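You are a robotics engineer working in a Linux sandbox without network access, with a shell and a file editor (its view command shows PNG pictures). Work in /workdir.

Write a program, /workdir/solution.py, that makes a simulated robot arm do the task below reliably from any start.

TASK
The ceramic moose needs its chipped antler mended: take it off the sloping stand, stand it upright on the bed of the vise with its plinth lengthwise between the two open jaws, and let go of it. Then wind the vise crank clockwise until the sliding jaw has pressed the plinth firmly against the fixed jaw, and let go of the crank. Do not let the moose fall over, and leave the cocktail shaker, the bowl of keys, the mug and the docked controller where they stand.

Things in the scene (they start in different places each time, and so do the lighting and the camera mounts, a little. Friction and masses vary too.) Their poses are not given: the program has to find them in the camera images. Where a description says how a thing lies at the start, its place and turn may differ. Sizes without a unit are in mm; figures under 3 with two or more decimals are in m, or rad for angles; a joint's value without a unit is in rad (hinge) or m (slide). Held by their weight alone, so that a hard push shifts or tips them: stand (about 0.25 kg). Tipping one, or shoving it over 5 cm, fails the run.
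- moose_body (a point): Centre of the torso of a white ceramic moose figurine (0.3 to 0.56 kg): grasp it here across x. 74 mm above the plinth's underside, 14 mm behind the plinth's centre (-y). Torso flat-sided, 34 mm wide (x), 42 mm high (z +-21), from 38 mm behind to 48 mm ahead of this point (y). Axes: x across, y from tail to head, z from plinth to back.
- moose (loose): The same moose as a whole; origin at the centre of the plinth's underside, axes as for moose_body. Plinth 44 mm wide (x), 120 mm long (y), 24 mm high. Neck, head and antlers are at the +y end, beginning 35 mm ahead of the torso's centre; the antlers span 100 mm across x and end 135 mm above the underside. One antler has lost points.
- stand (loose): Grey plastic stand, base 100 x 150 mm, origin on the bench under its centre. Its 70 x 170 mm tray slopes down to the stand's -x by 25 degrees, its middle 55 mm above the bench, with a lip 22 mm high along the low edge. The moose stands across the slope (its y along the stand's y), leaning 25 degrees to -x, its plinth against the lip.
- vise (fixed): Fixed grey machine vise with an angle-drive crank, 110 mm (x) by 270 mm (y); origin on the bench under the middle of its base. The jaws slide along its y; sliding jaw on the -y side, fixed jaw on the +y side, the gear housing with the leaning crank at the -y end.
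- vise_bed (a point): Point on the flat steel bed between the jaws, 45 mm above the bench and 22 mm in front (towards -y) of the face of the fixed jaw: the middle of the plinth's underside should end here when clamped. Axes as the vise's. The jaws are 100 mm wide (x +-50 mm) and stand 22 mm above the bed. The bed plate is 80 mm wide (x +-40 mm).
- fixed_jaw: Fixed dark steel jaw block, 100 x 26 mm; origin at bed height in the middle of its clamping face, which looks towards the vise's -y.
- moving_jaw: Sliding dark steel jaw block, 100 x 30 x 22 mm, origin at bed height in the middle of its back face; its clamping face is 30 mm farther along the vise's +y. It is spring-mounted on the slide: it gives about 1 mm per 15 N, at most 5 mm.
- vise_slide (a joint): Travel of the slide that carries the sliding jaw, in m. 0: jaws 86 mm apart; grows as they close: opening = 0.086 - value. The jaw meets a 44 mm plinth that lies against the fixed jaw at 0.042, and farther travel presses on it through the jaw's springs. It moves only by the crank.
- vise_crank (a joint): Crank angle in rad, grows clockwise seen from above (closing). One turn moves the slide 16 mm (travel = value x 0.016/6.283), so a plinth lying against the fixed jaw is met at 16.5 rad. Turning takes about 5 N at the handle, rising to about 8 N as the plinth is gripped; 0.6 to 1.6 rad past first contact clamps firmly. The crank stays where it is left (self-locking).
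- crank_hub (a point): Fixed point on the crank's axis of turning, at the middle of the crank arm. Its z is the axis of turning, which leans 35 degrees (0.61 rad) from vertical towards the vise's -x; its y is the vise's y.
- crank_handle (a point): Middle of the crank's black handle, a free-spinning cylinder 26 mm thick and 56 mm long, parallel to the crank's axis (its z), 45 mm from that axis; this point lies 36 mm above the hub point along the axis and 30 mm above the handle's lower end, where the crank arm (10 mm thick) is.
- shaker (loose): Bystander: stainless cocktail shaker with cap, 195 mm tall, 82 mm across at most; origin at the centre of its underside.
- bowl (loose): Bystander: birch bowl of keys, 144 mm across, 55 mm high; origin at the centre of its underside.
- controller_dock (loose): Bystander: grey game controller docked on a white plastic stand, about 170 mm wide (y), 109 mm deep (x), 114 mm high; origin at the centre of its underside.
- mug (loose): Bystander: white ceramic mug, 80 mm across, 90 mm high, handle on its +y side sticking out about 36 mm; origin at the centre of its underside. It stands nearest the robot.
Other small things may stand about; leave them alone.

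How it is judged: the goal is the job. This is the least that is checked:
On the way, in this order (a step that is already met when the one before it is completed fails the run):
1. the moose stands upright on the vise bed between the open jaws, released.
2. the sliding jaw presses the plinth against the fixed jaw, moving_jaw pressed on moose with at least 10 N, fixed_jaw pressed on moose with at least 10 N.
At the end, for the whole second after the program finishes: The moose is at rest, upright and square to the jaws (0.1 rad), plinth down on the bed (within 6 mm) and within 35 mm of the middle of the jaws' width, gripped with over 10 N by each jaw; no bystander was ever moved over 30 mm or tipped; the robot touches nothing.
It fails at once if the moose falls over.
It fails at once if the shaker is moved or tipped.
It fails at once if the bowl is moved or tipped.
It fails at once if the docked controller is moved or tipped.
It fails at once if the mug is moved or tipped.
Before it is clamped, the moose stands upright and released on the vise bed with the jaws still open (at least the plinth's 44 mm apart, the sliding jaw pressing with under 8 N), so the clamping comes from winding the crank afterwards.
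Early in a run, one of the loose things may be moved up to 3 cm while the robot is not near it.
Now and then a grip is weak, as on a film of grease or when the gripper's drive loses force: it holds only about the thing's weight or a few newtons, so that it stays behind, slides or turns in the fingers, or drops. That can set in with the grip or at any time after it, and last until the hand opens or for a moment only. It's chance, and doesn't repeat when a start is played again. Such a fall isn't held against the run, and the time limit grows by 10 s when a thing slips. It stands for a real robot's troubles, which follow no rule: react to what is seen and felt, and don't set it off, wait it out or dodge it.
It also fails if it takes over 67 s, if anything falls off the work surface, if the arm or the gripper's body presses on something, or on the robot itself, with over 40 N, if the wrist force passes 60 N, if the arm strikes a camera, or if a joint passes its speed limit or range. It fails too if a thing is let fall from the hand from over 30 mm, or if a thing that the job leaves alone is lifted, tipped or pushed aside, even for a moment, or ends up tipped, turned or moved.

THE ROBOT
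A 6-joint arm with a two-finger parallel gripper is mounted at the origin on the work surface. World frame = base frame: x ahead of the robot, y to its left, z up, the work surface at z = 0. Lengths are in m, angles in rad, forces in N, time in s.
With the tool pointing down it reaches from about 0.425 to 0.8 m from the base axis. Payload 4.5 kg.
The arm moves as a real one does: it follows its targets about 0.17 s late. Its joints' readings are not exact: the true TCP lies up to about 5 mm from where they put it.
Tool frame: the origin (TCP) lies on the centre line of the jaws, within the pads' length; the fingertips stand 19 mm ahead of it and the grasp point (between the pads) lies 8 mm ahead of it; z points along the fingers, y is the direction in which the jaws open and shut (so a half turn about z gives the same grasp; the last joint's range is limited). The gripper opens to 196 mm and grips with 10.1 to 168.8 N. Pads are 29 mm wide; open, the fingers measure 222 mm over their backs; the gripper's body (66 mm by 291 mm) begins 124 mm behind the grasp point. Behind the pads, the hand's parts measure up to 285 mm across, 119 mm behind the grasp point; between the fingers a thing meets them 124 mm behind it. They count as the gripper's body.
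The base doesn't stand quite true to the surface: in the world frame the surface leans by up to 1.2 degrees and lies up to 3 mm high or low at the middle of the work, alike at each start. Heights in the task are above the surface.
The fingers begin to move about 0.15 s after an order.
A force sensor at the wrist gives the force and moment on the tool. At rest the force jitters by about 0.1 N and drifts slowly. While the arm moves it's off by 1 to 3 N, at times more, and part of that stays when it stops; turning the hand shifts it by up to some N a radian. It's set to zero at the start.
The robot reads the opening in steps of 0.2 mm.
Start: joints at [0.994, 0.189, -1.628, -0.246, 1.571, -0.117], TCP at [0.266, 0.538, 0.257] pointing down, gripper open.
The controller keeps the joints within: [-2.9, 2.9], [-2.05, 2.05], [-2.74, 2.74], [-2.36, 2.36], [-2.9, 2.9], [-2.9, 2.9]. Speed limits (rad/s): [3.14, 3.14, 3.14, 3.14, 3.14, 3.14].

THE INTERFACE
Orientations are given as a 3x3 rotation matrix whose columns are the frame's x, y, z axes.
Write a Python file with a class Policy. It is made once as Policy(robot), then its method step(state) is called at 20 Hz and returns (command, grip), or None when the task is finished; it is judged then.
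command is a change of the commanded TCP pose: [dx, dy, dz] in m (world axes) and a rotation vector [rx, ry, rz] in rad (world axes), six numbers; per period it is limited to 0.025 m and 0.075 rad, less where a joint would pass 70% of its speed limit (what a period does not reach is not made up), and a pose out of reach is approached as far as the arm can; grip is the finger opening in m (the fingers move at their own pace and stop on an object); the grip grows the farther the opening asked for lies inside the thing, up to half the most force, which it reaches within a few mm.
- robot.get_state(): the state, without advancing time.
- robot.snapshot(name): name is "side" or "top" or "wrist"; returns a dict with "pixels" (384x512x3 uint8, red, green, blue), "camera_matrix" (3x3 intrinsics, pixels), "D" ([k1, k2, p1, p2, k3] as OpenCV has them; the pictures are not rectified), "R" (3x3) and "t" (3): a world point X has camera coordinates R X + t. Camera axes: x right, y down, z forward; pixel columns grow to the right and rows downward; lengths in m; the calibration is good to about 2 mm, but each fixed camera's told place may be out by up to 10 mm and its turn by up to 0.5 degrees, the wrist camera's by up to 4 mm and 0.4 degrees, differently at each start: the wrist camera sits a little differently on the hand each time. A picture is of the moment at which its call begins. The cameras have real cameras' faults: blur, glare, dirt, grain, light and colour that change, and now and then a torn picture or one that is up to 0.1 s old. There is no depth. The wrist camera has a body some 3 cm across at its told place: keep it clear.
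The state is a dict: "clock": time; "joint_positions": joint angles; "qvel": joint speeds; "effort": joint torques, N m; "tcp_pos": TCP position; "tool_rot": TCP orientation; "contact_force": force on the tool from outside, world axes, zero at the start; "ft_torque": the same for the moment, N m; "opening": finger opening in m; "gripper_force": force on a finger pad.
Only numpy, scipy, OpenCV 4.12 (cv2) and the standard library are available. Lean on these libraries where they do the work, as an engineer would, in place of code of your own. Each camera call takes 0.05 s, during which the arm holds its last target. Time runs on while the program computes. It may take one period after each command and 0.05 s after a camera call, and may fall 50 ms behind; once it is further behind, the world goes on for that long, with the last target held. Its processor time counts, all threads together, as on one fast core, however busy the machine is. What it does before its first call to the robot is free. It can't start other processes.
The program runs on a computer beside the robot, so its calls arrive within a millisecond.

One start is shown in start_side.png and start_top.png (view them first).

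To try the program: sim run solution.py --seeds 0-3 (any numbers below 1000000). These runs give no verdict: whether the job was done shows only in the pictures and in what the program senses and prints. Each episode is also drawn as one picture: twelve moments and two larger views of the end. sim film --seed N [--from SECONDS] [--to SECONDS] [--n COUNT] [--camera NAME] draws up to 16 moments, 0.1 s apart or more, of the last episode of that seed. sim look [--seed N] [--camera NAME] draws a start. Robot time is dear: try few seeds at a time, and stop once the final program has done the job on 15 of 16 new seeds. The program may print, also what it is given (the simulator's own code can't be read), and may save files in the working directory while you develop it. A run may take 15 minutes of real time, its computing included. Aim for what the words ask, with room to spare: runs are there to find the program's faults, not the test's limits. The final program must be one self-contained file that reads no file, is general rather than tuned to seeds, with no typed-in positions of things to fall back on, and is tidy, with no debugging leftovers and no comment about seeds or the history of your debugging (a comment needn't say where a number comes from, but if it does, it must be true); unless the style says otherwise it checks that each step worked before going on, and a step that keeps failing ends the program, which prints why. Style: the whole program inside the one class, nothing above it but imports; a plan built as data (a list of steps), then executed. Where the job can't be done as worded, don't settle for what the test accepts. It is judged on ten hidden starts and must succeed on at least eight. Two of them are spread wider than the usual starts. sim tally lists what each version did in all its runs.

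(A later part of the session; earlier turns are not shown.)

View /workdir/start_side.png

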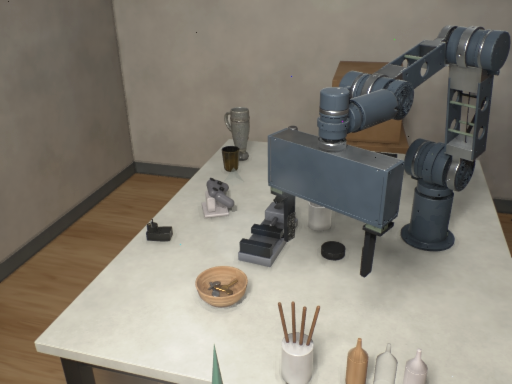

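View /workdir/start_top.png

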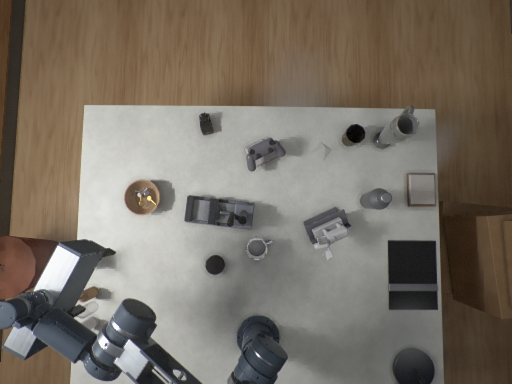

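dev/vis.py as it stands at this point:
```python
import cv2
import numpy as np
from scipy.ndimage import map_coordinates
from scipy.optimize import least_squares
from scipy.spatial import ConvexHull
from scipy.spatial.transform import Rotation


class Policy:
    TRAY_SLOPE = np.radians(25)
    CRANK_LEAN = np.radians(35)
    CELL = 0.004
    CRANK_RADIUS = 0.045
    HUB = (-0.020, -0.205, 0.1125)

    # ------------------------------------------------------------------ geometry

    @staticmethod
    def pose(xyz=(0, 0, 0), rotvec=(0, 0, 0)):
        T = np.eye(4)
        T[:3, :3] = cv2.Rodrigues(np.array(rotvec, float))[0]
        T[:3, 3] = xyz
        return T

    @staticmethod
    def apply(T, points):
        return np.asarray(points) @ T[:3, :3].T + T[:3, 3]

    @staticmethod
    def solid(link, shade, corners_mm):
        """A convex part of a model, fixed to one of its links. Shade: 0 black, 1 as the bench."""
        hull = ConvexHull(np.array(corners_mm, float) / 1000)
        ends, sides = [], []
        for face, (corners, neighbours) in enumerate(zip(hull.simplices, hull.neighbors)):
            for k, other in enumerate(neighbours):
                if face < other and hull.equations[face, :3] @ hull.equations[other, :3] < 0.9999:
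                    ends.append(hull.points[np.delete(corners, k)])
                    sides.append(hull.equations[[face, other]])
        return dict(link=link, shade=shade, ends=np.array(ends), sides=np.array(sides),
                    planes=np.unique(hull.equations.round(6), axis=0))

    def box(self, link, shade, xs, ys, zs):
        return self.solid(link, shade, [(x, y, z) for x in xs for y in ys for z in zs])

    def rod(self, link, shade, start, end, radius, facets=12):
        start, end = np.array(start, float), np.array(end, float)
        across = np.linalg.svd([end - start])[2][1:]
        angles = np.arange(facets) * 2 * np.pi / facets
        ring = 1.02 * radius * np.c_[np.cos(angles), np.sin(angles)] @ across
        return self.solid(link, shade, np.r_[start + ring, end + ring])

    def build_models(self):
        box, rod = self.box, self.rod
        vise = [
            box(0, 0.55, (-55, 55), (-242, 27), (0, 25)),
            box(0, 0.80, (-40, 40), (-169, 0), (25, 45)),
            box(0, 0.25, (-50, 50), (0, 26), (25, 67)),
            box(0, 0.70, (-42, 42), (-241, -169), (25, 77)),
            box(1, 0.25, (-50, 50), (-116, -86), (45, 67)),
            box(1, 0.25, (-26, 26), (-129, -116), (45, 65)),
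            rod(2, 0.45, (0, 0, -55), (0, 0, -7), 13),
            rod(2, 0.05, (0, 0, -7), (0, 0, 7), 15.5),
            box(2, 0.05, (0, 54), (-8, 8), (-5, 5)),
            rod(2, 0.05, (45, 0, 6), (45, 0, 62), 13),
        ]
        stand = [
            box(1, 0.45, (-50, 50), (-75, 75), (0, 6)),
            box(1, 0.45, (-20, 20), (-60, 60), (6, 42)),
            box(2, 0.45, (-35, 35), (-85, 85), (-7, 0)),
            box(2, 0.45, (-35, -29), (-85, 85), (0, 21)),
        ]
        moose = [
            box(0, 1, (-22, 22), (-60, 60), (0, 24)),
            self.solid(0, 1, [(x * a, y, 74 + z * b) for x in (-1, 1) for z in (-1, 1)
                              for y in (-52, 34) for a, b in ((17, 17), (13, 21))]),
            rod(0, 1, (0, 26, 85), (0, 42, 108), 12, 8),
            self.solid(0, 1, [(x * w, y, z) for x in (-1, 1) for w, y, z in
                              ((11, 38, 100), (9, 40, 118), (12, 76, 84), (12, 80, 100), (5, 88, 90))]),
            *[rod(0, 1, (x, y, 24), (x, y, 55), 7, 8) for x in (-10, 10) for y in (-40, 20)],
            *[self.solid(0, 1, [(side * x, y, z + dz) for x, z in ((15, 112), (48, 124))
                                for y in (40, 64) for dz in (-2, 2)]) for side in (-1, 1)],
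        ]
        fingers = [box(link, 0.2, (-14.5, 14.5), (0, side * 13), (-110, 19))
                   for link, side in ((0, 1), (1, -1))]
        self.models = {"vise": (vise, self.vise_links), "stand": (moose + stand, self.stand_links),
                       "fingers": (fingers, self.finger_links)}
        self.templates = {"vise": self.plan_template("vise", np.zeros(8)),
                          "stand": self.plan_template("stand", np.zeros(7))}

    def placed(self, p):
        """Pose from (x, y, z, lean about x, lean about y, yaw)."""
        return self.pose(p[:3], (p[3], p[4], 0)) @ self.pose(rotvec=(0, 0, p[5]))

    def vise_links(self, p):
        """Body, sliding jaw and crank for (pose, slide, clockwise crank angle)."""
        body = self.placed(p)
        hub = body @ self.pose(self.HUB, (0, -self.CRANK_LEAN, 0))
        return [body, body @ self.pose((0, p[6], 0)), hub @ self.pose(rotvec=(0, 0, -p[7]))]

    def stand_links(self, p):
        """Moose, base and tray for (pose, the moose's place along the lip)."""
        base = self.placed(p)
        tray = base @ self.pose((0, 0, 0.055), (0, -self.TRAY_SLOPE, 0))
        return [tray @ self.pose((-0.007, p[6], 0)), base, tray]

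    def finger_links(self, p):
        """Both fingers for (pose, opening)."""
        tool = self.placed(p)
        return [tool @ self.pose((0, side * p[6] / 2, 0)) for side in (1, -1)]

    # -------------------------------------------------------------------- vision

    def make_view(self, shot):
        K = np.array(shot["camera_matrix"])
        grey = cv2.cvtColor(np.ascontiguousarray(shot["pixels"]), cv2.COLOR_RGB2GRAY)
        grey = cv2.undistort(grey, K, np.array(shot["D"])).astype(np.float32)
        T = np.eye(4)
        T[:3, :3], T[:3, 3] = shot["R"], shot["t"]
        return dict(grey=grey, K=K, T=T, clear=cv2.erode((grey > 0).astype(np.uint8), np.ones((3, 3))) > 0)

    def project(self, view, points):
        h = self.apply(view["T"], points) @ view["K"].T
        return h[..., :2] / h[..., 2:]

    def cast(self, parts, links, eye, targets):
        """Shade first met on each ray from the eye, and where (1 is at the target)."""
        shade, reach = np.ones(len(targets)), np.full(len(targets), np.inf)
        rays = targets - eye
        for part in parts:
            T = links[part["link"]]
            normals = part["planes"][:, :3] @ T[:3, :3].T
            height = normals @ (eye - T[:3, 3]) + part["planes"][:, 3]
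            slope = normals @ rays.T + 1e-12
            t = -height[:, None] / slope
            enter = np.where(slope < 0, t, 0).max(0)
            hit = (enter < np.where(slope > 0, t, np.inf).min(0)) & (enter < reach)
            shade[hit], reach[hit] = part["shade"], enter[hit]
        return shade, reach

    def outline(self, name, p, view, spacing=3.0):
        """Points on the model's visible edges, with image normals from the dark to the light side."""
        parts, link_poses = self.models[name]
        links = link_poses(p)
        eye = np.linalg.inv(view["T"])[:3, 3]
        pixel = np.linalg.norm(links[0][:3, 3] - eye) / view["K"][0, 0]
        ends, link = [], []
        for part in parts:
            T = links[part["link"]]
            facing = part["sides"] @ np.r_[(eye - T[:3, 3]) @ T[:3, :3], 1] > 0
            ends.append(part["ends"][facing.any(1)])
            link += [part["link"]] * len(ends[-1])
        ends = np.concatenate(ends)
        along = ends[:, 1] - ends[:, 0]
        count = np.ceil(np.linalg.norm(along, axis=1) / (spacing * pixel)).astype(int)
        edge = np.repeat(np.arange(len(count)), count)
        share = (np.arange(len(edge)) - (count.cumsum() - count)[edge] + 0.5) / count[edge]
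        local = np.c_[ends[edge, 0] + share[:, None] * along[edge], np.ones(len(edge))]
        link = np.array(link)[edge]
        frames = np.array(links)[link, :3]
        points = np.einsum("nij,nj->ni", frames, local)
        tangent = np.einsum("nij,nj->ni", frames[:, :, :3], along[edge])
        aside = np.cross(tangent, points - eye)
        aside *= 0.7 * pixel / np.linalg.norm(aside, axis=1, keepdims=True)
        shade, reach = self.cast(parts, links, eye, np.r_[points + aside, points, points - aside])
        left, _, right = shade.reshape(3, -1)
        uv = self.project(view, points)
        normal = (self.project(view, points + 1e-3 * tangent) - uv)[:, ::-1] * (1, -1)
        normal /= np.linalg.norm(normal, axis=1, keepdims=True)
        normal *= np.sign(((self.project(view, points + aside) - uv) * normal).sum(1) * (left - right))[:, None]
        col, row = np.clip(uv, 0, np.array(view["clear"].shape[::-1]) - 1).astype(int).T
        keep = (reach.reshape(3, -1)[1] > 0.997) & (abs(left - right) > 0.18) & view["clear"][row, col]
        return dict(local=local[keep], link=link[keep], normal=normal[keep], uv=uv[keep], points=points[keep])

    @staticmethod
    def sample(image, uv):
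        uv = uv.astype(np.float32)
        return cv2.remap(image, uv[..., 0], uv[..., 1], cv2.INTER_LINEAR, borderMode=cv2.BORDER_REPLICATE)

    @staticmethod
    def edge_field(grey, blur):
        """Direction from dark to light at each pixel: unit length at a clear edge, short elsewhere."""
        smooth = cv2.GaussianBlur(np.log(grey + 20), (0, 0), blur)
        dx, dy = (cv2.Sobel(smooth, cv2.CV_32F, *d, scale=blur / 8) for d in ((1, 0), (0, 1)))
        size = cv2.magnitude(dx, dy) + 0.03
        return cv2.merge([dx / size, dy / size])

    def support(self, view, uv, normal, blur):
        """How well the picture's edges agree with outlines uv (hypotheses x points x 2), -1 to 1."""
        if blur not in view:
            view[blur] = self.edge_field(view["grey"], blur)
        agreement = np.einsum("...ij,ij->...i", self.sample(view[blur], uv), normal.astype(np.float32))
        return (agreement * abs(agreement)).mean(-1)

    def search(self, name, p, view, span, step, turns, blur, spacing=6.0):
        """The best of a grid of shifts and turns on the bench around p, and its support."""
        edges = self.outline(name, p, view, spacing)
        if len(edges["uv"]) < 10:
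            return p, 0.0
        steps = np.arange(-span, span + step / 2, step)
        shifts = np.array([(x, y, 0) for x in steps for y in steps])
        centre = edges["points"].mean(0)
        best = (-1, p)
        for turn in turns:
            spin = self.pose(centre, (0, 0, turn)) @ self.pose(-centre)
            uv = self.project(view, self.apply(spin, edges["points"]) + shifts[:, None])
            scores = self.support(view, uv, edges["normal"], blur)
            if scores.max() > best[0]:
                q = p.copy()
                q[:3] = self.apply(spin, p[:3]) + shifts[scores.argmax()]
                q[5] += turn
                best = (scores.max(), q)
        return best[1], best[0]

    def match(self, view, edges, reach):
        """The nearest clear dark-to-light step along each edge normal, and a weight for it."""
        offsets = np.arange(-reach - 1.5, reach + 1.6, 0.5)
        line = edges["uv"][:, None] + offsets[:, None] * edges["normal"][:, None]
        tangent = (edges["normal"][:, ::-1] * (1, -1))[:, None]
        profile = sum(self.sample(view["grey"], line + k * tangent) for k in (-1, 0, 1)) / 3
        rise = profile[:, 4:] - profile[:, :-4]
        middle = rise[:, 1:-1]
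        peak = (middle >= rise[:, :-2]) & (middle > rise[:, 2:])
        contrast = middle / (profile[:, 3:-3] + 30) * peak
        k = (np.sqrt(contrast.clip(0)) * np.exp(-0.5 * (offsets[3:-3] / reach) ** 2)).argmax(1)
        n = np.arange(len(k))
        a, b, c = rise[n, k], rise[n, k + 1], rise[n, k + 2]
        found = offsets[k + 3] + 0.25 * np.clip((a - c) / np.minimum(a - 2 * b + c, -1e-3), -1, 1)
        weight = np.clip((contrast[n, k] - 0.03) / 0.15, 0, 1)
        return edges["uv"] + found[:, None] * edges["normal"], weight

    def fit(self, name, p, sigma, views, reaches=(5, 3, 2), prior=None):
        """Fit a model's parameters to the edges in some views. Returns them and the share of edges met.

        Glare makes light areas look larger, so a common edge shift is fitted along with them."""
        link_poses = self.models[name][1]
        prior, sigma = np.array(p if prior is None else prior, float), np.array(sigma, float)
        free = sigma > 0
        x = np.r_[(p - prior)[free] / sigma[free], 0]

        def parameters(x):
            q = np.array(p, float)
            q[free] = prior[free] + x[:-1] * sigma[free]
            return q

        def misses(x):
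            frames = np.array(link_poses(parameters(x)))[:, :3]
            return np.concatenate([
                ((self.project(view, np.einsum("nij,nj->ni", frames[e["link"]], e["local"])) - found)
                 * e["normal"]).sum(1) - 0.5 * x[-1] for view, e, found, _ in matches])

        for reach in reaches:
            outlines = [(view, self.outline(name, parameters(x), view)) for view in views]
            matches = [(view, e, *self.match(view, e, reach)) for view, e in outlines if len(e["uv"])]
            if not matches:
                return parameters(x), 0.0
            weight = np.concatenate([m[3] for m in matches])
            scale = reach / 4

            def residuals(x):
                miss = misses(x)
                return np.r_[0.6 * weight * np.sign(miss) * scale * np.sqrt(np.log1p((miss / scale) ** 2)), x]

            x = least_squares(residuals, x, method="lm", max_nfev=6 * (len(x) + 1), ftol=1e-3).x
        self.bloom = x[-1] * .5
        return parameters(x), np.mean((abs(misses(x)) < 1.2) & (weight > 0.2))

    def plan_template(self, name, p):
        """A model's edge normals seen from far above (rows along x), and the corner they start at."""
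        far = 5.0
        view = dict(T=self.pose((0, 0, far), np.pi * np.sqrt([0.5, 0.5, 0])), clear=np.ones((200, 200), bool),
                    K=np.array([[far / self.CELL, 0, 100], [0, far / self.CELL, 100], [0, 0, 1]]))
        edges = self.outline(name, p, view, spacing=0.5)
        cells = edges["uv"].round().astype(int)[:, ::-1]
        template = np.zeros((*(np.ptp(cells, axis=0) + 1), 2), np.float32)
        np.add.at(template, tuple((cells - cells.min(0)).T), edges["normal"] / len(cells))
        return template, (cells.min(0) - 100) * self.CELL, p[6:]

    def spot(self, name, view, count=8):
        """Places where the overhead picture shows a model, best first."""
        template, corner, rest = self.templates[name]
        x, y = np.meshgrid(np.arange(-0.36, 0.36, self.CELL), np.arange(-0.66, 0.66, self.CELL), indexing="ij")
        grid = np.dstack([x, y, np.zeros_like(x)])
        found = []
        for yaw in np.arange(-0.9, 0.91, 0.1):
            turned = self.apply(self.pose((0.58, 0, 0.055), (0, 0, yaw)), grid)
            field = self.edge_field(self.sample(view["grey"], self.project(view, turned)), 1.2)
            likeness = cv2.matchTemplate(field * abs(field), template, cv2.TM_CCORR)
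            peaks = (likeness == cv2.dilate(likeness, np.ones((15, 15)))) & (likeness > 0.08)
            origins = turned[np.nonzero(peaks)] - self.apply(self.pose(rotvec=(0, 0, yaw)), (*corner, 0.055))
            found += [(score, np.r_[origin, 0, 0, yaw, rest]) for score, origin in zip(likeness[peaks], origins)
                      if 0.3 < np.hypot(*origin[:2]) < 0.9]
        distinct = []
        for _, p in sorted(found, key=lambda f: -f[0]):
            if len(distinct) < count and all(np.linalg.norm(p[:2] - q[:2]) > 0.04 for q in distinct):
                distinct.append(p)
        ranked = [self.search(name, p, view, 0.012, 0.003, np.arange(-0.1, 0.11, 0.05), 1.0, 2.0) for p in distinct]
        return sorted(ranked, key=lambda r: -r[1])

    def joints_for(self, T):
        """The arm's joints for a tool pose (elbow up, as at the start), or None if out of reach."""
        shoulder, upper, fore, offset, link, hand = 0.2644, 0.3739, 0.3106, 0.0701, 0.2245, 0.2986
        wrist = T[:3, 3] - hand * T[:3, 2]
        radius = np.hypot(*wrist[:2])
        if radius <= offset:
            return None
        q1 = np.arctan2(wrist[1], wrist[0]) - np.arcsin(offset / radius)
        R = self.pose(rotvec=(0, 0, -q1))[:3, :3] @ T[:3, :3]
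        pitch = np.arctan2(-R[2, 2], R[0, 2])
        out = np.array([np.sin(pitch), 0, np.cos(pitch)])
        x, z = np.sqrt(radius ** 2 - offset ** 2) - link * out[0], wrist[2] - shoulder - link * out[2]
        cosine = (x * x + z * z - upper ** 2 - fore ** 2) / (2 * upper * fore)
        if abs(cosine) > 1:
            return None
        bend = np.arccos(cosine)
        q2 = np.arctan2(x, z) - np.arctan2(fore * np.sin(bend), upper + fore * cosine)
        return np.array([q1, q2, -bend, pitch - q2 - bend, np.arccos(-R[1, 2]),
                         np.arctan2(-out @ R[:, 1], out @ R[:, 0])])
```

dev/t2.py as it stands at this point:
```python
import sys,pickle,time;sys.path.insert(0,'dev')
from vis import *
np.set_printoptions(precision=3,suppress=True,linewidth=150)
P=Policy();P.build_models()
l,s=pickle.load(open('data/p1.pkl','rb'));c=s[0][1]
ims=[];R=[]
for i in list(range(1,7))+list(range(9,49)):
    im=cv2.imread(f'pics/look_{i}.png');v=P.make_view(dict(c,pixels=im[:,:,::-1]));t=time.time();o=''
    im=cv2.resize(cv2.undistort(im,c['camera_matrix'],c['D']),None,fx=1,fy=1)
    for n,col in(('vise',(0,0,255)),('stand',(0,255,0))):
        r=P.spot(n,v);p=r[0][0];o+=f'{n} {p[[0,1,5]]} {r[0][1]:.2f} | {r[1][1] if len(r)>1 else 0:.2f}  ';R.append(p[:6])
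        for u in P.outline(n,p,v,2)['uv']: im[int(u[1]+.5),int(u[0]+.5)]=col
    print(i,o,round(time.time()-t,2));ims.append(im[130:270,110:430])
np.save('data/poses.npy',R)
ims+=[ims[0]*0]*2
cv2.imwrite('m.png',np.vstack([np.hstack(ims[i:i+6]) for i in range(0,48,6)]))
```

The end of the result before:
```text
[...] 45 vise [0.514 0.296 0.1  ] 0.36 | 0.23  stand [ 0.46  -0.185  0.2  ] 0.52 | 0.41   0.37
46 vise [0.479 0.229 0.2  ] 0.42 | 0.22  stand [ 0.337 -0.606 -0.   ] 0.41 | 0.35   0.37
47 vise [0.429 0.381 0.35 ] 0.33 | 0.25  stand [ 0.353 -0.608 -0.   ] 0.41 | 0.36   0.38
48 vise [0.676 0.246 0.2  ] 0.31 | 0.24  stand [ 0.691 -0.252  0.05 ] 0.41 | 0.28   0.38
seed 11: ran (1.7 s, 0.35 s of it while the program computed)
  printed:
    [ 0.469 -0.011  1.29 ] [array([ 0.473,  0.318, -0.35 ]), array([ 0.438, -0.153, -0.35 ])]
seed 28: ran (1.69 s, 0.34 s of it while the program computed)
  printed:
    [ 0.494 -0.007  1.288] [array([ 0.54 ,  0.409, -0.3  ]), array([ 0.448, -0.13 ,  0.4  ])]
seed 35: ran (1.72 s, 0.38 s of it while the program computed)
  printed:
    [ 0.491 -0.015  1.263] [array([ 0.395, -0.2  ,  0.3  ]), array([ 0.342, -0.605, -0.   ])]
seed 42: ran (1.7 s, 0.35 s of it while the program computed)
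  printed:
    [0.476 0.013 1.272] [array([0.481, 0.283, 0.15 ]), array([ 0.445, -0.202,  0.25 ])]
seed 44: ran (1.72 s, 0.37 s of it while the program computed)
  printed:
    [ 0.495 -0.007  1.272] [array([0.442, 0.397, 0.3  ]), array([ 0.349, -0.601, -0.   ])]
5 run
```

```bash
cd /workdir; python3 - <<'E'
s=open('dev/vis.py').read()
s=s.replace('''    def support(self, view, uv, normal, blur):
        """How well the picture's edges agree with outlines uv (hypotheses x points x 2), -1 to 1."""''','''    def support(self, view, edges, uv, blur):
        """How well the picture agrees with an outline put at uv (hypotheses x points x 2), 0 to 1.

        Both the model's main link and the rest of it must agree for a high score."""''')
s=s.replace('''normal.astype(np.float32))
        return (agreement * abs(agreement)).mean(-1)''','''edges["normal"].astype(np.float32))
        agreement *= abs(agreement)
        groups = [g for g in (edges["link"] == 0, edges["link"] != 0) if g.any()]
        return np.prod([agreement[..., g].mean(-1).clip(0) for g in groups], axis=0) ** (1 / len(groups))''')
s=s.replace('self.support(view, uv, edges["normal"], blur)','self.support(view, edges, uv, blur)')
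open('dev/vis.py','w').write(s)
E
OMP_NUM_THREADS=1 python3 dev/t2.py | awk '{print $0}' | sed 's/  */ /g'
cat > dev/t3.py <<'E'
import sys;sys.path.insert(0,'dev')
from vis import *
np.set_printoptions(precision=2,suppress=True,linewidth=170)
P=Policy();P.build_models()
print(P.joints_for(np.array([[.4438,.8961,0,.266],[.8961,-.4438,0,.5374],[0,0,-1,.257],[0,0,0,1]])))
G=np.array([[0,1,0,0],[1,0,0,0],[0,0,-1,.068],[0,0,0,1.]])
R=np.load('data/poses.npy')[1::2]
L=[(.438,-.153,-.35),(.448,-.13,.4),(.445,-.202,.25),(.447,.132,.3),(.48,-.07,-.05)]+[tuple(r[[0,1,5]]) for r in R if np.hypot(*r[:2])<.54]
for x,y,a in L:
    M=P.stand_links(np.r_[x,y,0,0,0,a,0])[0]
    print(np.array([x,y,a]))
    for under in (0,.1):
      o=[]
      for b in np.arange(-.9,.91,.15):
        q=P.joints_for(M@G@P.pose(rotvec=(0,b,0))@P.pose(rotvec=(under,0,0)));o.append(q[2] if q is not None else -9)
      print('   ',np.array(o),P.joints_for(M@G)[3])
E
python3 dev/t3.py
```

```text
1 vise [ 0.614 0.375 -0.35 ] 0.28 | 0.17 stand [ 0.602 -0.095 0.15 ] 0.35 | 0.23 0.41
2 vise [ 0.514 -0.218 0.3 ] 0.32 | 0.18 stand [ 0.558 0.111 -0.1 ] 0.45 | 0.22 0.39
3 vise [ 0.572 0.286 -0.35 ] 0.39 | 0.34 stand [ 0.558 -0.19 -0.4 ] 0.46 | 0.32 0.39
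4 vise [ 0.575 -0.186 -0. ] 0.40 | 0.25 stand [ 0.592 0.1 -0.35 ] 0.43 | 0.16 0.38
5 vise [ 0.625 0.202 -0.35 ] 0.32 | 0.23 stand [ 0.568 -0.291 -0.35 ] 0.26 | 0.25 0.41
6 vise [ 0.515 -0.04 -0.15 ] 0.38 | 0.21 stand [ 0.56 0.282 -0.4 ] 0.47 | 0.23 0.38
9 vise [ 0.595 0.413 -0.1 ] 0.43 | 0.32 stand [ 0.624 -0.098 -0.1 ] 0.38 | 0.23 0.38
10 vise [ 0.501 -0.146 -0.25 ] 0.42 | 0.26 stand [0.514 0.154 0.2 ] 0.54 | 0.19 0.38
11 vise [0.546 0.383 0.15 ] 0.38 | 0.23 stand [ 0.595 -0.165 -0.15 ] 0.48 | 0.23 0.36
12 vise [ 0.472 -0.179 0.2 ] 0.31 | 0.21 stand [0.488 0.087 0.35 ] 0.54 | 0.26 0.38
13 vise [ 0.576 0.196 -0.3 ] 0.40 | 0.26 stand [ 0.503 -0.297 0.2 ] 0.43 | 0.26 0.38
14 vise [ 0.493 0.304 -0.35 ] 0.28 | 0.24 stand [ 0.45 -0.173 -0.35 ] 0.51 | 0.23 0.4
15 vise [ 0.496 -0.094 -0.25 ] 0.36 | 0.28 stand [ 0.466 0.227 -0.35 ] 0.40 | 0.23 0.39
16 vise [ 0.611 -0.137 -0.15 ] 0.40 | 0.25 stand [ 0.655 0.152 -0.45 ] 0.44 | 0.21 0.39
17 vise [ 0.505 -0.026 0.2 ] 0.32 | 0.23 stand [0.541 0.275 0.15 ] 0.40 | 0.24 0.38
18 vise [ 0.555 0.229 -0.35 ] 0.38 | 0.29 stand [ 0.509 -0.3 -0.2 ] 0.48 | 0.22 0.39
19 vise [ 0.48 -0.105 -0.1 ] 0.38 | 0.24 stand [0.459 0.208 0.25 ] 0.38 | 0.28 0.39
20 vise [ 0.626 0.204 -0.15 ] 0.43 | 0.26 stand [ 0.549 -0.298 0.1 ] 0.50 | 0.27 0.39
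21 vise [ 0.7 -0.052 -0.3 ] 0.28 | 0.22 stand [0.626 0.257 0.05 ] 0.49 | 0.21 0.39
22 vise [ 0.624 -0.102 -0.3 ] 0.33 | 0.24 stand [ 0.603 0.223 -0. ] 0.36 | 0.28 0.39
23 vise [ 0.624 -0.057 -0. ] 0.38 | 0.30 stand [0.618 0.269 0.45 ] 0.58 | 0.27 0.39
24 vise [ 0.582 0.238 -0.3 ] 0.38 | 0.23 stand [ 0.55 -0.253 -0.35 ] 0.45 | 0.22 0.38
25 vise [ 0.616 -0.125 0.1 ] 0.52 | 0.29 stand [0.619 0.141 0.3 ] 0.48 | 0.21 0.39
26 vise [ 0.572 0.207 -0.3 ] 0.35 | 0.25 stand [ 0.533 -0.279 -0.3 ] 0.46 | 0.25 0.38
27 vise [ 0.493 -0.052 -0.05 ] 0.46 | 0.31 stand [ 0.479 0.249 -0.35 ] 0.42 | 0.27 0.39
28 vise [ 0.51 0.271 -0.1 ] 0.34 | 0.28 stand [ 0.486 -0.216 0.2 ] 0.44 | 0.28 0.39
29 vise [0.599 0.257 0.1 ] 0.32 | 0.27 stand [ 0.635 -0.228 -0.3 ] 0.40 | 0.22 0.38
30 vise [ 0.58 -0.199 -0.15 ] 0.34 | 0.26 stand [ 0.537 0.064 -0.3 ] 0.45 | 0.20 0.39
31 vise [ 0.55 0.367 -0.35 ] 0.36 | 0.19 stand [ 0.443 -0.158 0.4 ] 0.51 | 0.24 0.38
32 vise [ 0.532 0.159 -0.15 ] 0.38 | 0.28 stand [ 0.52 -0.372 -0.15 ] 0.48 | 0.27 0.39
33 vise [0.468 0.199 0.1 ] 0.45 | 0.25 stand [ 0.541 -0.299 -0.35 ] 0.51 | 0.25 0.38
34 vise [ 0.637 -0.081 -0.05 ] 0.36 | 0.29 stand [ 0.649 0.218 -0.35 ] 0.48 | 0.21 0.38
35 vise [ 0.634 0.026 -0.1 ] 0.25 | 0.22 stand [0.571 0.308 0.2 ] 0.42 | 0.17 0.4
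36 vise [ 0.673 -0.089 -0.2 ] 0.42 | 0.26 stand [ 0.647 0.223 -0. ] 0.42 | 0.21 0.4
37 vise [0.453 0.314 0.1 ] 0.38 | 0.23 stand [ 0.483 -0.193 0.3 ] 0.44 | 0.23 0.39
38 vise [ 0.399 -0.215 0.3 ] 0.42 | 0.25 stand [0.447 0.132 0.3 ] 0.41 | 0.20 0.39
39 vise [ 0.543 0.233 -0.1 ] 0.37 | 0.25 stand [ 0.571 -0.274 0.3 ] 0.55 | 0.16 0.39
40 vise [ 0.494 -0.126 0.15 ] 0.38 | 0.29 stand [ 0.534 0.2 -0.35 ] 0.31 | 0.24 0.39
41 vise [ 0.596 0.349 -0. ] 0.33 | 0.26 stand [ 0.639 -0.174 -0. ] 0.45 | 0.26 0.38
42 vise [ 0.615 0.023 -0.15 ] 0.24 | 0.20 stand [ 0.586 0.313 -0.2 ] 0.40 | 0.23 0.39
43 vise [ 0.634 0.173 -0.2 ] 0.42 | 0.25 stand [ 0.609 -0.321 0.1 ] 0.46 | 0.19 0.38
44 vise [0.563 0.356 0.2 ] 0.33 | 0.23 stand [ 0.588 -0.173 0.05 ] 0.43 | 0.23 0.38
45 vise [0.514 0.296 0.1 ] 0.34 | 0.24 stand [ 0.46 -0.185 0.2 ] 0.54 | 0.21 0.38
46 vise [0.476 0.229 0.2 ] 0.39 | 0.23 stand [ 0.495 -0.259 -0.25 ] 0.30 | 0.16 0.37
47 vise [0.426 0.384 0.35 ] 0.28 | 0.24 stand [ 0.471 -0.077 -0.1 ] 0.35 | 0.22 0.37
48 vise [0.676 0.249 0.2 ] 0.28 | 0.25 stand [ 0.691 -0.252 0.05 ] 0.41 | 0.22 0.37
[ 0.99  0.19 -1.63 -0.25  1.57 -0.12]
[ 0.44 -0.15 -0.35]
    [-2.56 -2.67 -2.76 -2.82 -2.87 -2.92 -2.94 -2.93 -2.89 -2.81 -2.7  -2.56 -2.4 ] -2.340819432124059
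    [-2.45 -2.57 -2.66 -2.73 -2.78 -2.81 -2.82 -2.81 -2.76 -2.69 -2.59 -2.46 -2.3 ] -2.340819432124059
[ 0.45 -0.13  0.4 ]
    [-2.66 -2.78 -2.89 -2.98 -2.98 -2.88 -2.74 -2.58 -2.4  -2.22 -2.03 -1.83 -1.63] -1.415063874307097
    [-2.73 -2.83 -2.91 -2.95 -2.9  -2.8  -2.66 -2.51 -2.35 -2.17 -1.99 -1.79 -1.59] -1.415063874307097
[ 0.45 -0.2   0.25]
    [-2.61 -2.73 -2.83 -2.89 -2.88 -2.81 -2.68 -2.53 -2.36 -2.18 -1.98 -1.78 -1.56] -1.4375980576496263
    [-2.68 -2.77 -2.84 -2.86 -2.82 -2.73 -2.61 -2.46 -2.3  -2.12 -1.93 -1.73 -1.52] -1.4375980576496263
[0.45 0.13 0.3 ]
    [-2.59 -2.69 -2.77 -2.83 -2.88 -2.91 -2.93 -2.91 -2.87 -2.78 -2.67 -2.53 -2.36] -2.312932026426921
    [-2.48 -2.59 -2.68 -2.74 -2.79 -2.81 -2.82 -2.8  -2.75 -2.67 -2.56 -2.43 -2.27] -2.312932026426921
[ 0.48 -0.07 -0.05]
    [-2.63 -2.7  -2.75 -2.8  -2.84 -2.86 -2.86 -2.83 -2.77 -2.68 -2.55 -2.4  -2.23] -2.1503172650288707
    [-2.53 -2.62 -2.68 -2.72 -2.75 -2.77 -2.76 -2.72 -2.66 -2.57 -2.45 -2.31 -2.14] -2.1503172650288707
[0.51 0.15 0.2 ]
    [-2.29 -2.4  -2.49 -2.55 -2.61 -2.65 -2.68 -2.69 -2.69 -2.66 -2.61 -2.52 -2.38] -1.9998942967812932
    [-2.18 -2.3  -2.4  -2.47 -2.53 -2.57 -2.59 -2.6  -2.59 -2.56 -2.49 -2.4  -2.27] -1.9998942967812932
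[0.49 0.09 0.35]
    [-2.65 -2.7  -2.75 -2.79 -2.82 -2.83 -2.81 -2.77 -2.69 -2.59 -2.46 -2.3  -2.11] -2.0473247784293993
    [-2.58 -2.64 -2.69 -2.72 -2.74 -2.74 -2.72 -2.67 -2.59 -2.48 -2.36 -2.2  -2.03] -2.0473247784293993
[ 0.45 -0.17 -0.35]
    [-2.56 -2.65 -2.72 -2.78 -2.82 -2.85 -2.87 -2.86 -2.82 -2.74 -2.64 -2.5  -2.33] -2.2052889961940294
    [-2.45 -2.55 -2.63 -2.69 -2.74 -2.76 -2.77 -2.75 -2.7  -2.63 -2.53 -2.39 -2.24] -2.2052889961940294
[ 0.47  0.23 -0.35]
    [-1.41 -1.65 -1.87 -2.07 -2.25 -2.41 -2.55 -2.66 -2.74 -2.79 -2.8  -2.77 -2.71] -1.5608422025630628
    [-1.36 -1.6  -1.82 -2.02 -2.19 -2.35 -2.49 -2.61 -2.71 -2.78 -2.81 -2.81 -2.79] -1.5608422025630628
[0.46 0.21 0.25]
    [-2.26 -2.41 -2.52 -2.61 -2.68 -2.74 -2.78 -2.81 -2.82 -2.81 -2.76 -2.68 -2.56] -2.111627425997344
    [-2.16 -2.31 -2.43 -2.52 -2.59 -2.65 -2.69 -2.72 -2.72 -2.7  -2.65 -2.56 -2.44] -2.111627425997344
[ 0.48  0.25 -0.35]
    [-1.29 -1.55 -1.79 -1.99 -2.17 -2.34 -2.47 -2.59 -2.67 -2.72 -2.73 -2.7  -2.63] -1.501643356887396
    [-1.24 -1.5  -1.73 -1.93 -2.12 -2.28 -2.42 -2.54 -2.64 -2.7  -2.74 -2.74 -2.7 ] -1.501643356887396
[ 0.49 -0.22  0.2 ]
    [-2.52 -2.62 -2.7  -2.74 -2.73 -2.68 -2.58 -2.45 -2.3  -2.12 -1.93 -1.71 -1.48] -1.4997023323520327
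    [-2.57 -2.64 -2.69 -2.71 -2.68 -2.61 -2.51 -2.38 -2.22 -2.05 -1.86 -1.65 -1.43] -1.4997023323520327
[ 0.44 -0.16  0.4 ]
    [-2.64 -2.77 -2.88 -2.97 -2.95 -2.84 -2.7  -2.53 -2.35 -2.17 -1.97 -1.77 -1.55] -1.3342729596666287
    [-2.71 -2.82 -2.9  -2.94 -2.88 -2.77 -2.63 -2.47 -2.3  -2.12 -1.93 -1.73 -1.52] -1.3342729596666287
[ 0.48 -0.19  0.3 ]
    [-2.54 -2.66 -2.74 -2.78 -2.77 -2.7  -2.59 -2.45 -2.28 -2.1  -1.9  -1.68 -1.45] -1.431205192483298
    [-2.59 -2.68 -2.74 -2.75 -2.71 -2.63 -2.52 -2.38 -2.22 -2.04 -1.84 -1.63 -1.4 ] -1.431205192483298
[0.45 0.13 0.3 ]
    [-2.59 -2.69 -2.77 -2.83 -2.88 -2.91 -2.93 -2.91 -2.87 -2.78 -2.67 -2.53 -2.36] -2.3122587646962556
    [-2.48 -2.59 -2.68 -2.74 -2.78 -2.81 -2.82 -2.8  -2.75 -2.67 -2.56 -2.43 -2.27] -2.3122587646962556
[ 0.46 -0.18  0.2 ]
    [-2.62 -2.72 -2.81 -2.86 -2.86 -2.81 -2.7  -2.57 -2.41 -2.24 -2.05 -1.85 -1.64] -1.5643453576777648
    [-2.68 -2.75 -2.81 -2.83 -2.8  -2.73 -2.62 -2.49 -2.34 -2.18 -1.99 -1.8  -1.59] -1.5643453576777648
[ 0.47 -0.08 -0.1 ]
    [-2.62 -2.7  -2.76 -2.81 -2.86 -2.88 -2.89 -2.86 -2.81 -2.72 -2.6  -2.45 -2.28] -2.2132946619867493
    [-2.51 -2.61 -2.68 -2.73 -2.77 -2.79 -2.78 -2.75 -2.69 -2.61 -2.49 -2.36 -2.19] -2.2132946619867493
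```

```bash
cd /workdir; cat > dev/ctl.py <<'E'
    PERIOD = 0.05
    JOINT_RANGE = np.array([2.9, 2.05, 2.74, 2.36, 2.9, 2.9])
    WIDE = 0.196
    GRASP_POINT = (0, 0.0, 0.068)
    LEAD = 0.016 / (2 * np.pi)
    CONTACT_ANGLE = 16.5
    SQUEEZE = 1.1

    def __init__(self, robot):
        self.build_models()
        self.robot = robot
        self.plan = [
            ("survey", self.survey, "survey"),
            ("measure vise", self.measure_vise, "measure vise"),
            ("measure moose", self.measure_moose, "measure moose"),
            ("grasp moose", self.grasp_moose, "measure moose"),
            ("carry moose", self.carry_moose, "measure moose"),
            ("set moose down", self.set_down, "measure moose"),
            ("check moose", self.check_moose, "check moose"),
            ("grasp handle", self.grasp_handle, "check moose"),
            ("wind", self.wind, "check moose"),
            ("check clamp", self.check_moose, "check moose"),
        ]
        self.runner = self.execute()
        self.target = self.commanded = None
        self.grip = self.WIDE
        self.mount = np.eye(4)

    def step(self, state):
        self.state = state
        if self.target is None:
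            self.target = self.commanded = self.tool()
        if next(self.runner, "finished") == "finished":
            return None
        turn = Rotation.from_matrix(self.target[:3, :3] @ self.commanded[:3, :3].T).as_rotvec()
        command = np.r_[self.target[:3, 3] - self.commanded[:3, 3], turn]
        self.commanded = self.target
        return command, self.grip

    def execute(self):
        for name, action, _ in self.plan:
            self.note(name)
            problem = yield from action()
            if problem:
                print(name, problem)
                return

    def note(self, *a):
        pass

    def tool(self, state=None):
        state = state or self.state
        T = np.eye(4)
        T[:3, :3], T[:3, 3] = state["tool_rot"], state["tcp_pos"]
        return T

    def force(self):
        return np.array(self.state["contact_force"])

    def hand(self, point, side=1, pitch=0.0):
        """Tool pose pointing down in some frame, its x along the frame's x (or -x)."""
        return self.pose(point, (0, -pitch, 0)) @ np.diag([side, -side, -1, 1.0])

    def line(self, start, end, shares):
        turn = Rotation.from_matrix(start[:3, :3].T @ end[:3, :3]).as_rotvec()
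        poses = [start @ self.pose(rotvec=s * turn) for s in shares]
        for T, s in zip(poses, shares):
            T[:3, 3] += s * (end[:3, 3] - start[:3, 3])
        return poses

    def joint_margin(self, poses):
        path = [poses[0]] + [T for a, b in zip(poses, poses[1:]) for T in self.line(a, b, np.arange(1, 5) / 4)]
        joints = [self.joints_for(T) for T in path]
        if any(q is None for q in joints) or abs(np.diff(joints, axis=0)).max() > 3:
            return -np.inf
        return min((self.JOINT_RANGE - np.abs(joints)).min(), np.abs(joints)[:, 2].min() - 0.3)

    def move(self, goal, pace=1.0, stop=None):
        start = self.target
        joints = [self.joints_for(T) for T in self.line(start, goal, np.linspace(0, 1, 11))]
        joints = [q for q in joints if q is not None]
        distance = np.linalg.norm(goal[:3, 3] - start[:3, 3])
        turn = Rotation.from_matrix(start[:3, :3].T @ goal[:3, :3]).magnitude()
        periods = max(distance / 0.022, turn / 0.068, 10 * abs(np.diff(joints, axis=0)).max() / 0.095)
        count = int(max(periods * np.pi / 2, 40 * np.sqrt(distance)) / pace) + 1
        for self.target in self.line(start, goal, (1 - np.cos(np.pi * np.arange(1, count + 1) / count)) / 2):
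            yield
            if stop and stop():
                return True
        return False

    def wait(self, seconds):
        for _ in range(round(seconds / self.PERIOD)):
            yield

    def settle(self):
        yield from self.wait(0.2)
        for _ in range(16):
            if np.abs(self.state["qvel"]).max() < 0.01:
                break
            yield
        yield from self.wait(0.1)

    def set_opening(self, opening):
        self.grip = opening
        for _ in range(40):
            yield
            if abs(self.state["opening"] - opening) < 0.003:
                break

    def close_on(self, width):
        tare = self.force()
        across = self.target[:3, 1]
        held = 0
        for _ in range(60):
            self.grip = max(width - 0.008, self.grip - (0.004 if self.grip > width + 0.014 else 0.0012))
            self.target = self.pose(across * np.clip(1e-5 * (self.force() - tare) @ across, -3e-4, 3e-4)) @ self.target
            yield
            held += self.grip <= width - 0.008
            if held > 8:
                break
        self.note("closed", self.state["opening"], self.state["gripper_force"], self.force() - tare)
        return abs(self.state["opening"] - width) < 0.004

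    def wrist_view(self):
        state = self.robot.get_state()
        view = self.make_view(self.robot.snapshot("wrist"))
        tool = self.tool(state)
        in_hand = dict(view, T=view["T"] @ tool)
        edge = self.project(in_hand, [(-0.016, 0, 0.0)])[0, 1]
        view["clear"][int(edge):] = False
        if not hasattr(self, "calibrated"):
            p, met = self.fit("fingers", np.r_[np.zeros(6), state["opening"]], [0.003] * 3 + [0, 0, 0.005, 0], [in_hand], (8, 4, 2))
            self.note("mount", p, met, self.bloom)
            p[2] = 0
            self.mount = self.placed(p)
            self.calibrated = True
        in_hand["T"] = in_hand["T"] @ self.mount
        parts, link_poses = self.models["fingers"]
        links = link_poses(np.r_[np.zeros(6), state["opening"]])
        hidden = np.zeros(view["clear"].shape, np.uint8)
        for part in parts:
            corners = self.project(in_hand, self.apply(links[part["link"]], part["ends"].reshape(-1, 3)))
            cv2.fillConvexPoly(hidden, cv2.convexHull(corners.round().astype(np.int32)), 1)
        view["clear"] &= cv2.dilate(hidden, np.ones((7, 7))) == 0
        view["T"] = in_hand["T"] @ np.linalg.inv(tool)
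        return view

    def scan(self, name, p, index, values, view):
        """The value of one parameter whose outline the picture supports best."""
        scores = []
        for value in values:
            edges = self.outline(name, np.r_[p[:index], value, p[index + 1:]], view)
            scores.append(self.support(view, edges, edges["uv"][None], 1.5)[0] * np.sqrt(len(edges["uv"])) if len(edges["uv"]) else 0)
        return values[np.argmax(scores)]

    def survey(self):
        view = self.make_view(self.robot.snapshot("top"))
        self.vise = self.spot("frame", view)[0][0]
        self.stand = self.spot("stand", view)[0][0]
        self.note(self.vise, self.stand)
        yield

    def vise_lookout(self):
        return self.pose(self.vise[:3] * (1, 1, 0), (0, 0, self.vise[5])) @ self.hand((-0.095, -0.13, 0.26))

    def measure_vise(self):
        yield from self.move(self.vise_lookout())
        yield from self.settle()
        view = self.wrist_view()
        p, support = self.search("frame", self.vise, view, 0.036, 0.003, np.arange(-0.12, 0.13, 0.03), 2.0)
        p[6] = self.scan("slide", p, 6, np.arange(0, 0.04, 0.002), view)
        sigma = np.array([0.01, 0.01, 0.004, 0.01, 0.01, 0.05, 0.005, 0.0])
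        p, met = self.fit("frame", p, sigma, [view], (6, 4))
        p[7] = self.scan("crank", p, 7, np.arange(0, 2 * np.pi, 0.15), view)
        sigma[7] = 0.2
        self.vise, met = self.fit("vise", p, sigma, [view], prior=p * [1, 1, 0, 0, 0, 1, 1, 1])
        self.note("vise", self.vise, support, met, self.bloom)
        self.angle = self.vise[6] / self.LEAD

    def fit_stand(self):
        view = self.wrist_view()
        p, support = self.search("stand", self.stand, view, 0.048, 0.003, np.arange(-0.15, 0.16, 0.05), 2.0)
        p[6] = self.scan("stand", p, 6, np.arange(-0.03, 0.031, 0.004), view)
        sigma = [0.01, 0.01, 0.004, 0.01, 0.01, 0.05, 0.01]
        self.stand, met = self.fit("stand", p, sigma, [view], (6, 4, 2), prior=p * [1, 1, 0, 0, 0, 1, 1])
        self.note("stand", self.stand, support, met, self.bloom)
        self.moose = self.stand_links(self.stand)[0]

    def route(self, side, pitch):
        hold = self.pose(self.GRASP_POINT, (0, 0, np.pi / 2)) @ self.hand((0, 0, 0), side, pitch)
        grasp = self.moose @ hold
        place = self.placed(self.vise) @ self.pose((0, -0.031, 0.045), (0, 0, -side * np.pi / 2)) @ hold
        high = [self.pose((0, 0, 0.31 - T[2, 3])) @ T for T in (grasp, place)]
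        return dict(ready=grasp @ self.pose((0, 0, -0.10)), grasp=grasp, lifted=high[0], over=high[1], place=place,
                    clear=place @ self.pose((0, 0, -0.10)))

    def choose_grasp(self):
        for pitch in sorted(np.arange(-0.2, 0.91, 0.05), key=abs):
            for side in (1, -1):
                if self.joint_margin(list(self.route(side, pitch).values())) > 0.07:
                    return side, pitch

    def measure_moose(self):
        side = 1 if np.arctan2(self.stand[1], self.stand[0]) - self.stand[5] > -0.9 else -1
        yield from self.move(self.pose(self.stand[:3] * (1, 1, 0), (0, 0, self.stand[5] + np.pi / 2)) @ self.hand((-0.07 * side, 0, 0.26), side))
        yield from self.settle()
        self.fit_stand()
        self.choice = self.choose_grasp()
        self.note(self.choice)

    def grasp_moose(self):
        self.grip = 0.11
        yield from self.move(self.route(*self.choice)["ready"])
        yield from self.settle()
        self.fit_stand()
        self.way = self.route(*self.choice)
        self.grip = 0.066
        yield from self.move(self.way["ready"])
        yield from self.move(self.way["grasp"], 0.7)
        yield from self.settle()
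        if not (yield from self.close_on(0.034)):
            return "missed"

    def carry_moose(self):
        self.note("SNAP")
        yield from self.move(self.way["lifted"], 0.7)
        self.note("SNAP")
        yield from self.move(self.way["over"], 0.7)
        yield from self.move(self.pose((0, 0, 0.04)) @ self.way["place"], 0.7)
        yield from self.settle()
        self.note("SNAP")

    def set_down(self):
        tare = self.force()
        for _ in range(200):
            gap = self.target[2, 3] - self.way["place"][2, 3]
            self.target = self.pose((0, 0, -0.0012 if gap > 0.008 else -0.0004)) @ self.target
            yield
            if (self.force() - tare)[2] > 6:
                break
        self.note("touch", self.state["tcp_pos"][2] - self.way["place"][2, 3], self.force() - tare)
        self.target = self.pose((0, 0, self.state["tcp_pos"][2] - self.target[2, 3])) @ self.target
        yield from self.wait(0.4)
        self.note("rest", self.force() - tare)
        yield from self.set_opening(0.066)
        self.note("SNAP")
        yield from self.move(self.way["clear"])

    def check_moose(self):
        self.grip = self.WIDE
        yield from self.move(self.vise_lookout())
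        yield from self.settle()
        view = self.wrist_view()
        p = self.vise.copy()
        p[6] = min(0.042, self.angle * self.LEAD)
        p, met = self.fit("vise", p, [0.002, 0.002, 0.002, 0.003, 0.003, 0.01, 0.003, 0.2], [view])
        self.note("again", p, met)
        self.vise[7] = p[7]

    def crank_frame(self):
        return self.placed(self.vise) @ self.pose(self.HUB, (0, -self.CRANK_LEAN, 0))

    def grasp_handle(self):
        handle = self.apply(self.vise_links(self.vise)[2], (self.CRANK_RADIUS, 0, 0.044))
        grasp = self.pose(handle, (0, 0, self.vise[5])) @ self.hand((0, 0, 0))
        self.grip = 0.06
        yield from self.move(self.pose((0, 0, 0.07)) @ grasp)
        yield from self.move(grasp, 0.7)
        yield from self.settle()
        self.tare = self.force()
        if not (yield from self.close_on(0.026)):
            return "missed"

    def wind(self):
        axes = self.crank_frame()[:3, :3]
        phase, radius, speed = self.vise[7], self.CRANK_RADIUS, 0.0
        spoke = lambda a: axes @ (np.cos(a), -np.sin(a), 0)
        centre = self.target[:3, 3] - radius * spoke(phase)
        start = centre.copy()
        left = self.CONTACT_ANGLE + self.SQUEEZE - self.angle
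        while left > 1e-4:
            speed = min(speed + 0.1, 1.5, np.sqrt(2 * 1.5 * left), left / self.PERIOD)
            phase += speed * self.PERIOD
            left -= speed * self.PERIOD
            self.angle += speed * self.PERIOD
            force = self.force() - self.tare
            out = axes.T @ (self.state["tcp_pos"] - centre) * (1, 1, 0)
            out = axes @ out / np.linalg.norm(out)
            centre = centre + 1e-5 * (force @ out * out + force @ axes[:, 2] * axes[:, 2])
            radius += 2e-6 * force @ out
            self.target = self.target.copy()
            self.target[:3, 3] = centre + radius * spoke(phase)
            self.trace = (self.angle, force @ out, force @ np.cross(out, axes[:, 2]), force @ axes[:, 2], *(1000 * axes.T @ (centre - start)), radius * 1000)
            yield
            if np.linalg.norm(force) > 40 or self.state["opening"] < 0.021:
                self.note("trouble", force, self.state["opening"])
                break
        self.vise[7] = phase
        yield from self.settle()
        yield from self.set_opening(0.06)
        yield from self.move(self.pose((0, 0, 0.08)) @ self.target)
E
python3 - <<'E'
s=open('/workdir/dev/vis.py').read()
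s=s.replace('''"fingers": (fingers, self.finger_links)}''','''"fingers": (fingers, self.finger_links), "frame": (vise[:6], self.vise_links),
                       "slide": (vise[4:6], self.vise_links), "crank": (vise[7:], self.vise_links)}''')
s=s.replace('{"vise": self.plan_template("vise"','{"frame": self.plan_template("frame"')
open('/workdir/dev/vis.py','w').write(s)
E
cat > dev/log.py <<'E'


import pickle, glob, os, traceback
class Rec:
    def __init__(s,r,o): s.r=r; s.o=o
    def get_state(s): return s.r.get_state()
    def snapshot(s,n):
        st=s.r.get_state(); c=s.r.snapshot(n); s.o.shots.append((n,st,c,s.o.phase)); return c
Base=Policy
class Policy(Base):
    def __init__(s,r):
        np.set_printoptions(precision=4,suppress=True,linewidth=200)
        s.shots=[];s.log=[];s.phase='';s.trace=None
        super().__init__(Rec(r,s))
    def note(s,*a):
        if a and isinstance(a[0],str) and a[0]=='SNAP':
            s.robot.snapshot('wrist');s.robot.snapshot('side');return
        if len(a)==1 and isinstance(a[0],str): s.phase=a[0]
        print('%.2f'%s.state['clock'],*[round(float(x),4) if isinstance(x,float) else x for x in a])
    def step(s,st):
        try: c=super().step(st)
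        except Exception: print(traceback.format_exc()); c=None
        s.log.append((st,s.target,s.grip,s.phase,s.trace)); s.trace=None
        if c is None:
            k='%08x'%(int(s.shots[0][2]['t'][0]*1e9)&0xffffffff)
            print('saved',k)
            pickle.dump(dict(log=s.log,shots=s.shots,vise=s.vise,stand=getattr(s,'stand',None),mount=s.mount),open(f'data/r_{k}.pkl','wb'))
        return c
E
(cat dev/vis.py; echo; cat dev/ctl.py dev/log.py) > dev/run.py; sim run dev/run.py --seeds 0
```

```text
seed 0: ran (42.73 s, 0.58 s of it while the program computed)
  peaks (forces smoothed over 0.04 s; joint_speed as a share of its limit): {'wrist_N': 12.45, 'joint_speed': 0.58}
  printed:
    0.00 survey
    0.00 [ 0.6149  0.3746  0.      0.      0.     -0.35    0.      0.    ] [ 0.6023 -0.095   0.      0.      0.      0.15    0.    ]
    0.45 measure vise
    2.60 mount [-0.0016  0.0013 -0.0024  0.      0.     -0.0019  0.196 ] 0.9091 0.6633
    2.60 vise [ 0.6034  0.3781 -0.0021  0.0058  0.0011 -0.3335 -0.0001  3.4608] 0.38226548 0.7235 0.2149
    2.60 measure moose
    5.64 stand [ 0.5946 -0.1021 -0.0046 -0.002  -0.      0.2077  0.0116] 0.3788021 0.9133 0.1618
    5.64 (1, np.float64(-5.551115123125783e-17))
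    5.64 grasp moose
    7.30 stand [ 0.5972 -0.1023 -0.0059  0.0001  0.0093  0.2033  0.0125] 0.361994 0.6098 0.0921
    10.48 closed 0.0337 84.285 [-0.4239  0.0633  1.1574]
    10.48 carry moose
    17.48 set moose down
    19.98 touch 0.0019 [-1.0706 -0.5262  7.4011]
    20.38 rest [1.0284 0.6422 8.158 ]
    21.48 check moose
    22.73 again [ 0.6035  0.3781 -0.0023  0.0063  0.0013 -0.3337 -0.0004  3.4587] 0.6402
    22.73 grasp handle
    26.28 closed 0.0242 84.2748 [-4.7957 -1.9039  7.04  ]
    26.28 wind
    40.13 check clamp
    41.38 again [ 0.6036  0.3782 -0.0024  0.0067  0.0017 -0.3336  0.0429 21.0083] 0.6521
    saved 00481ceb
seed 0 drawn, picture: /workdir/pics/film_8_0.png
1 run
```

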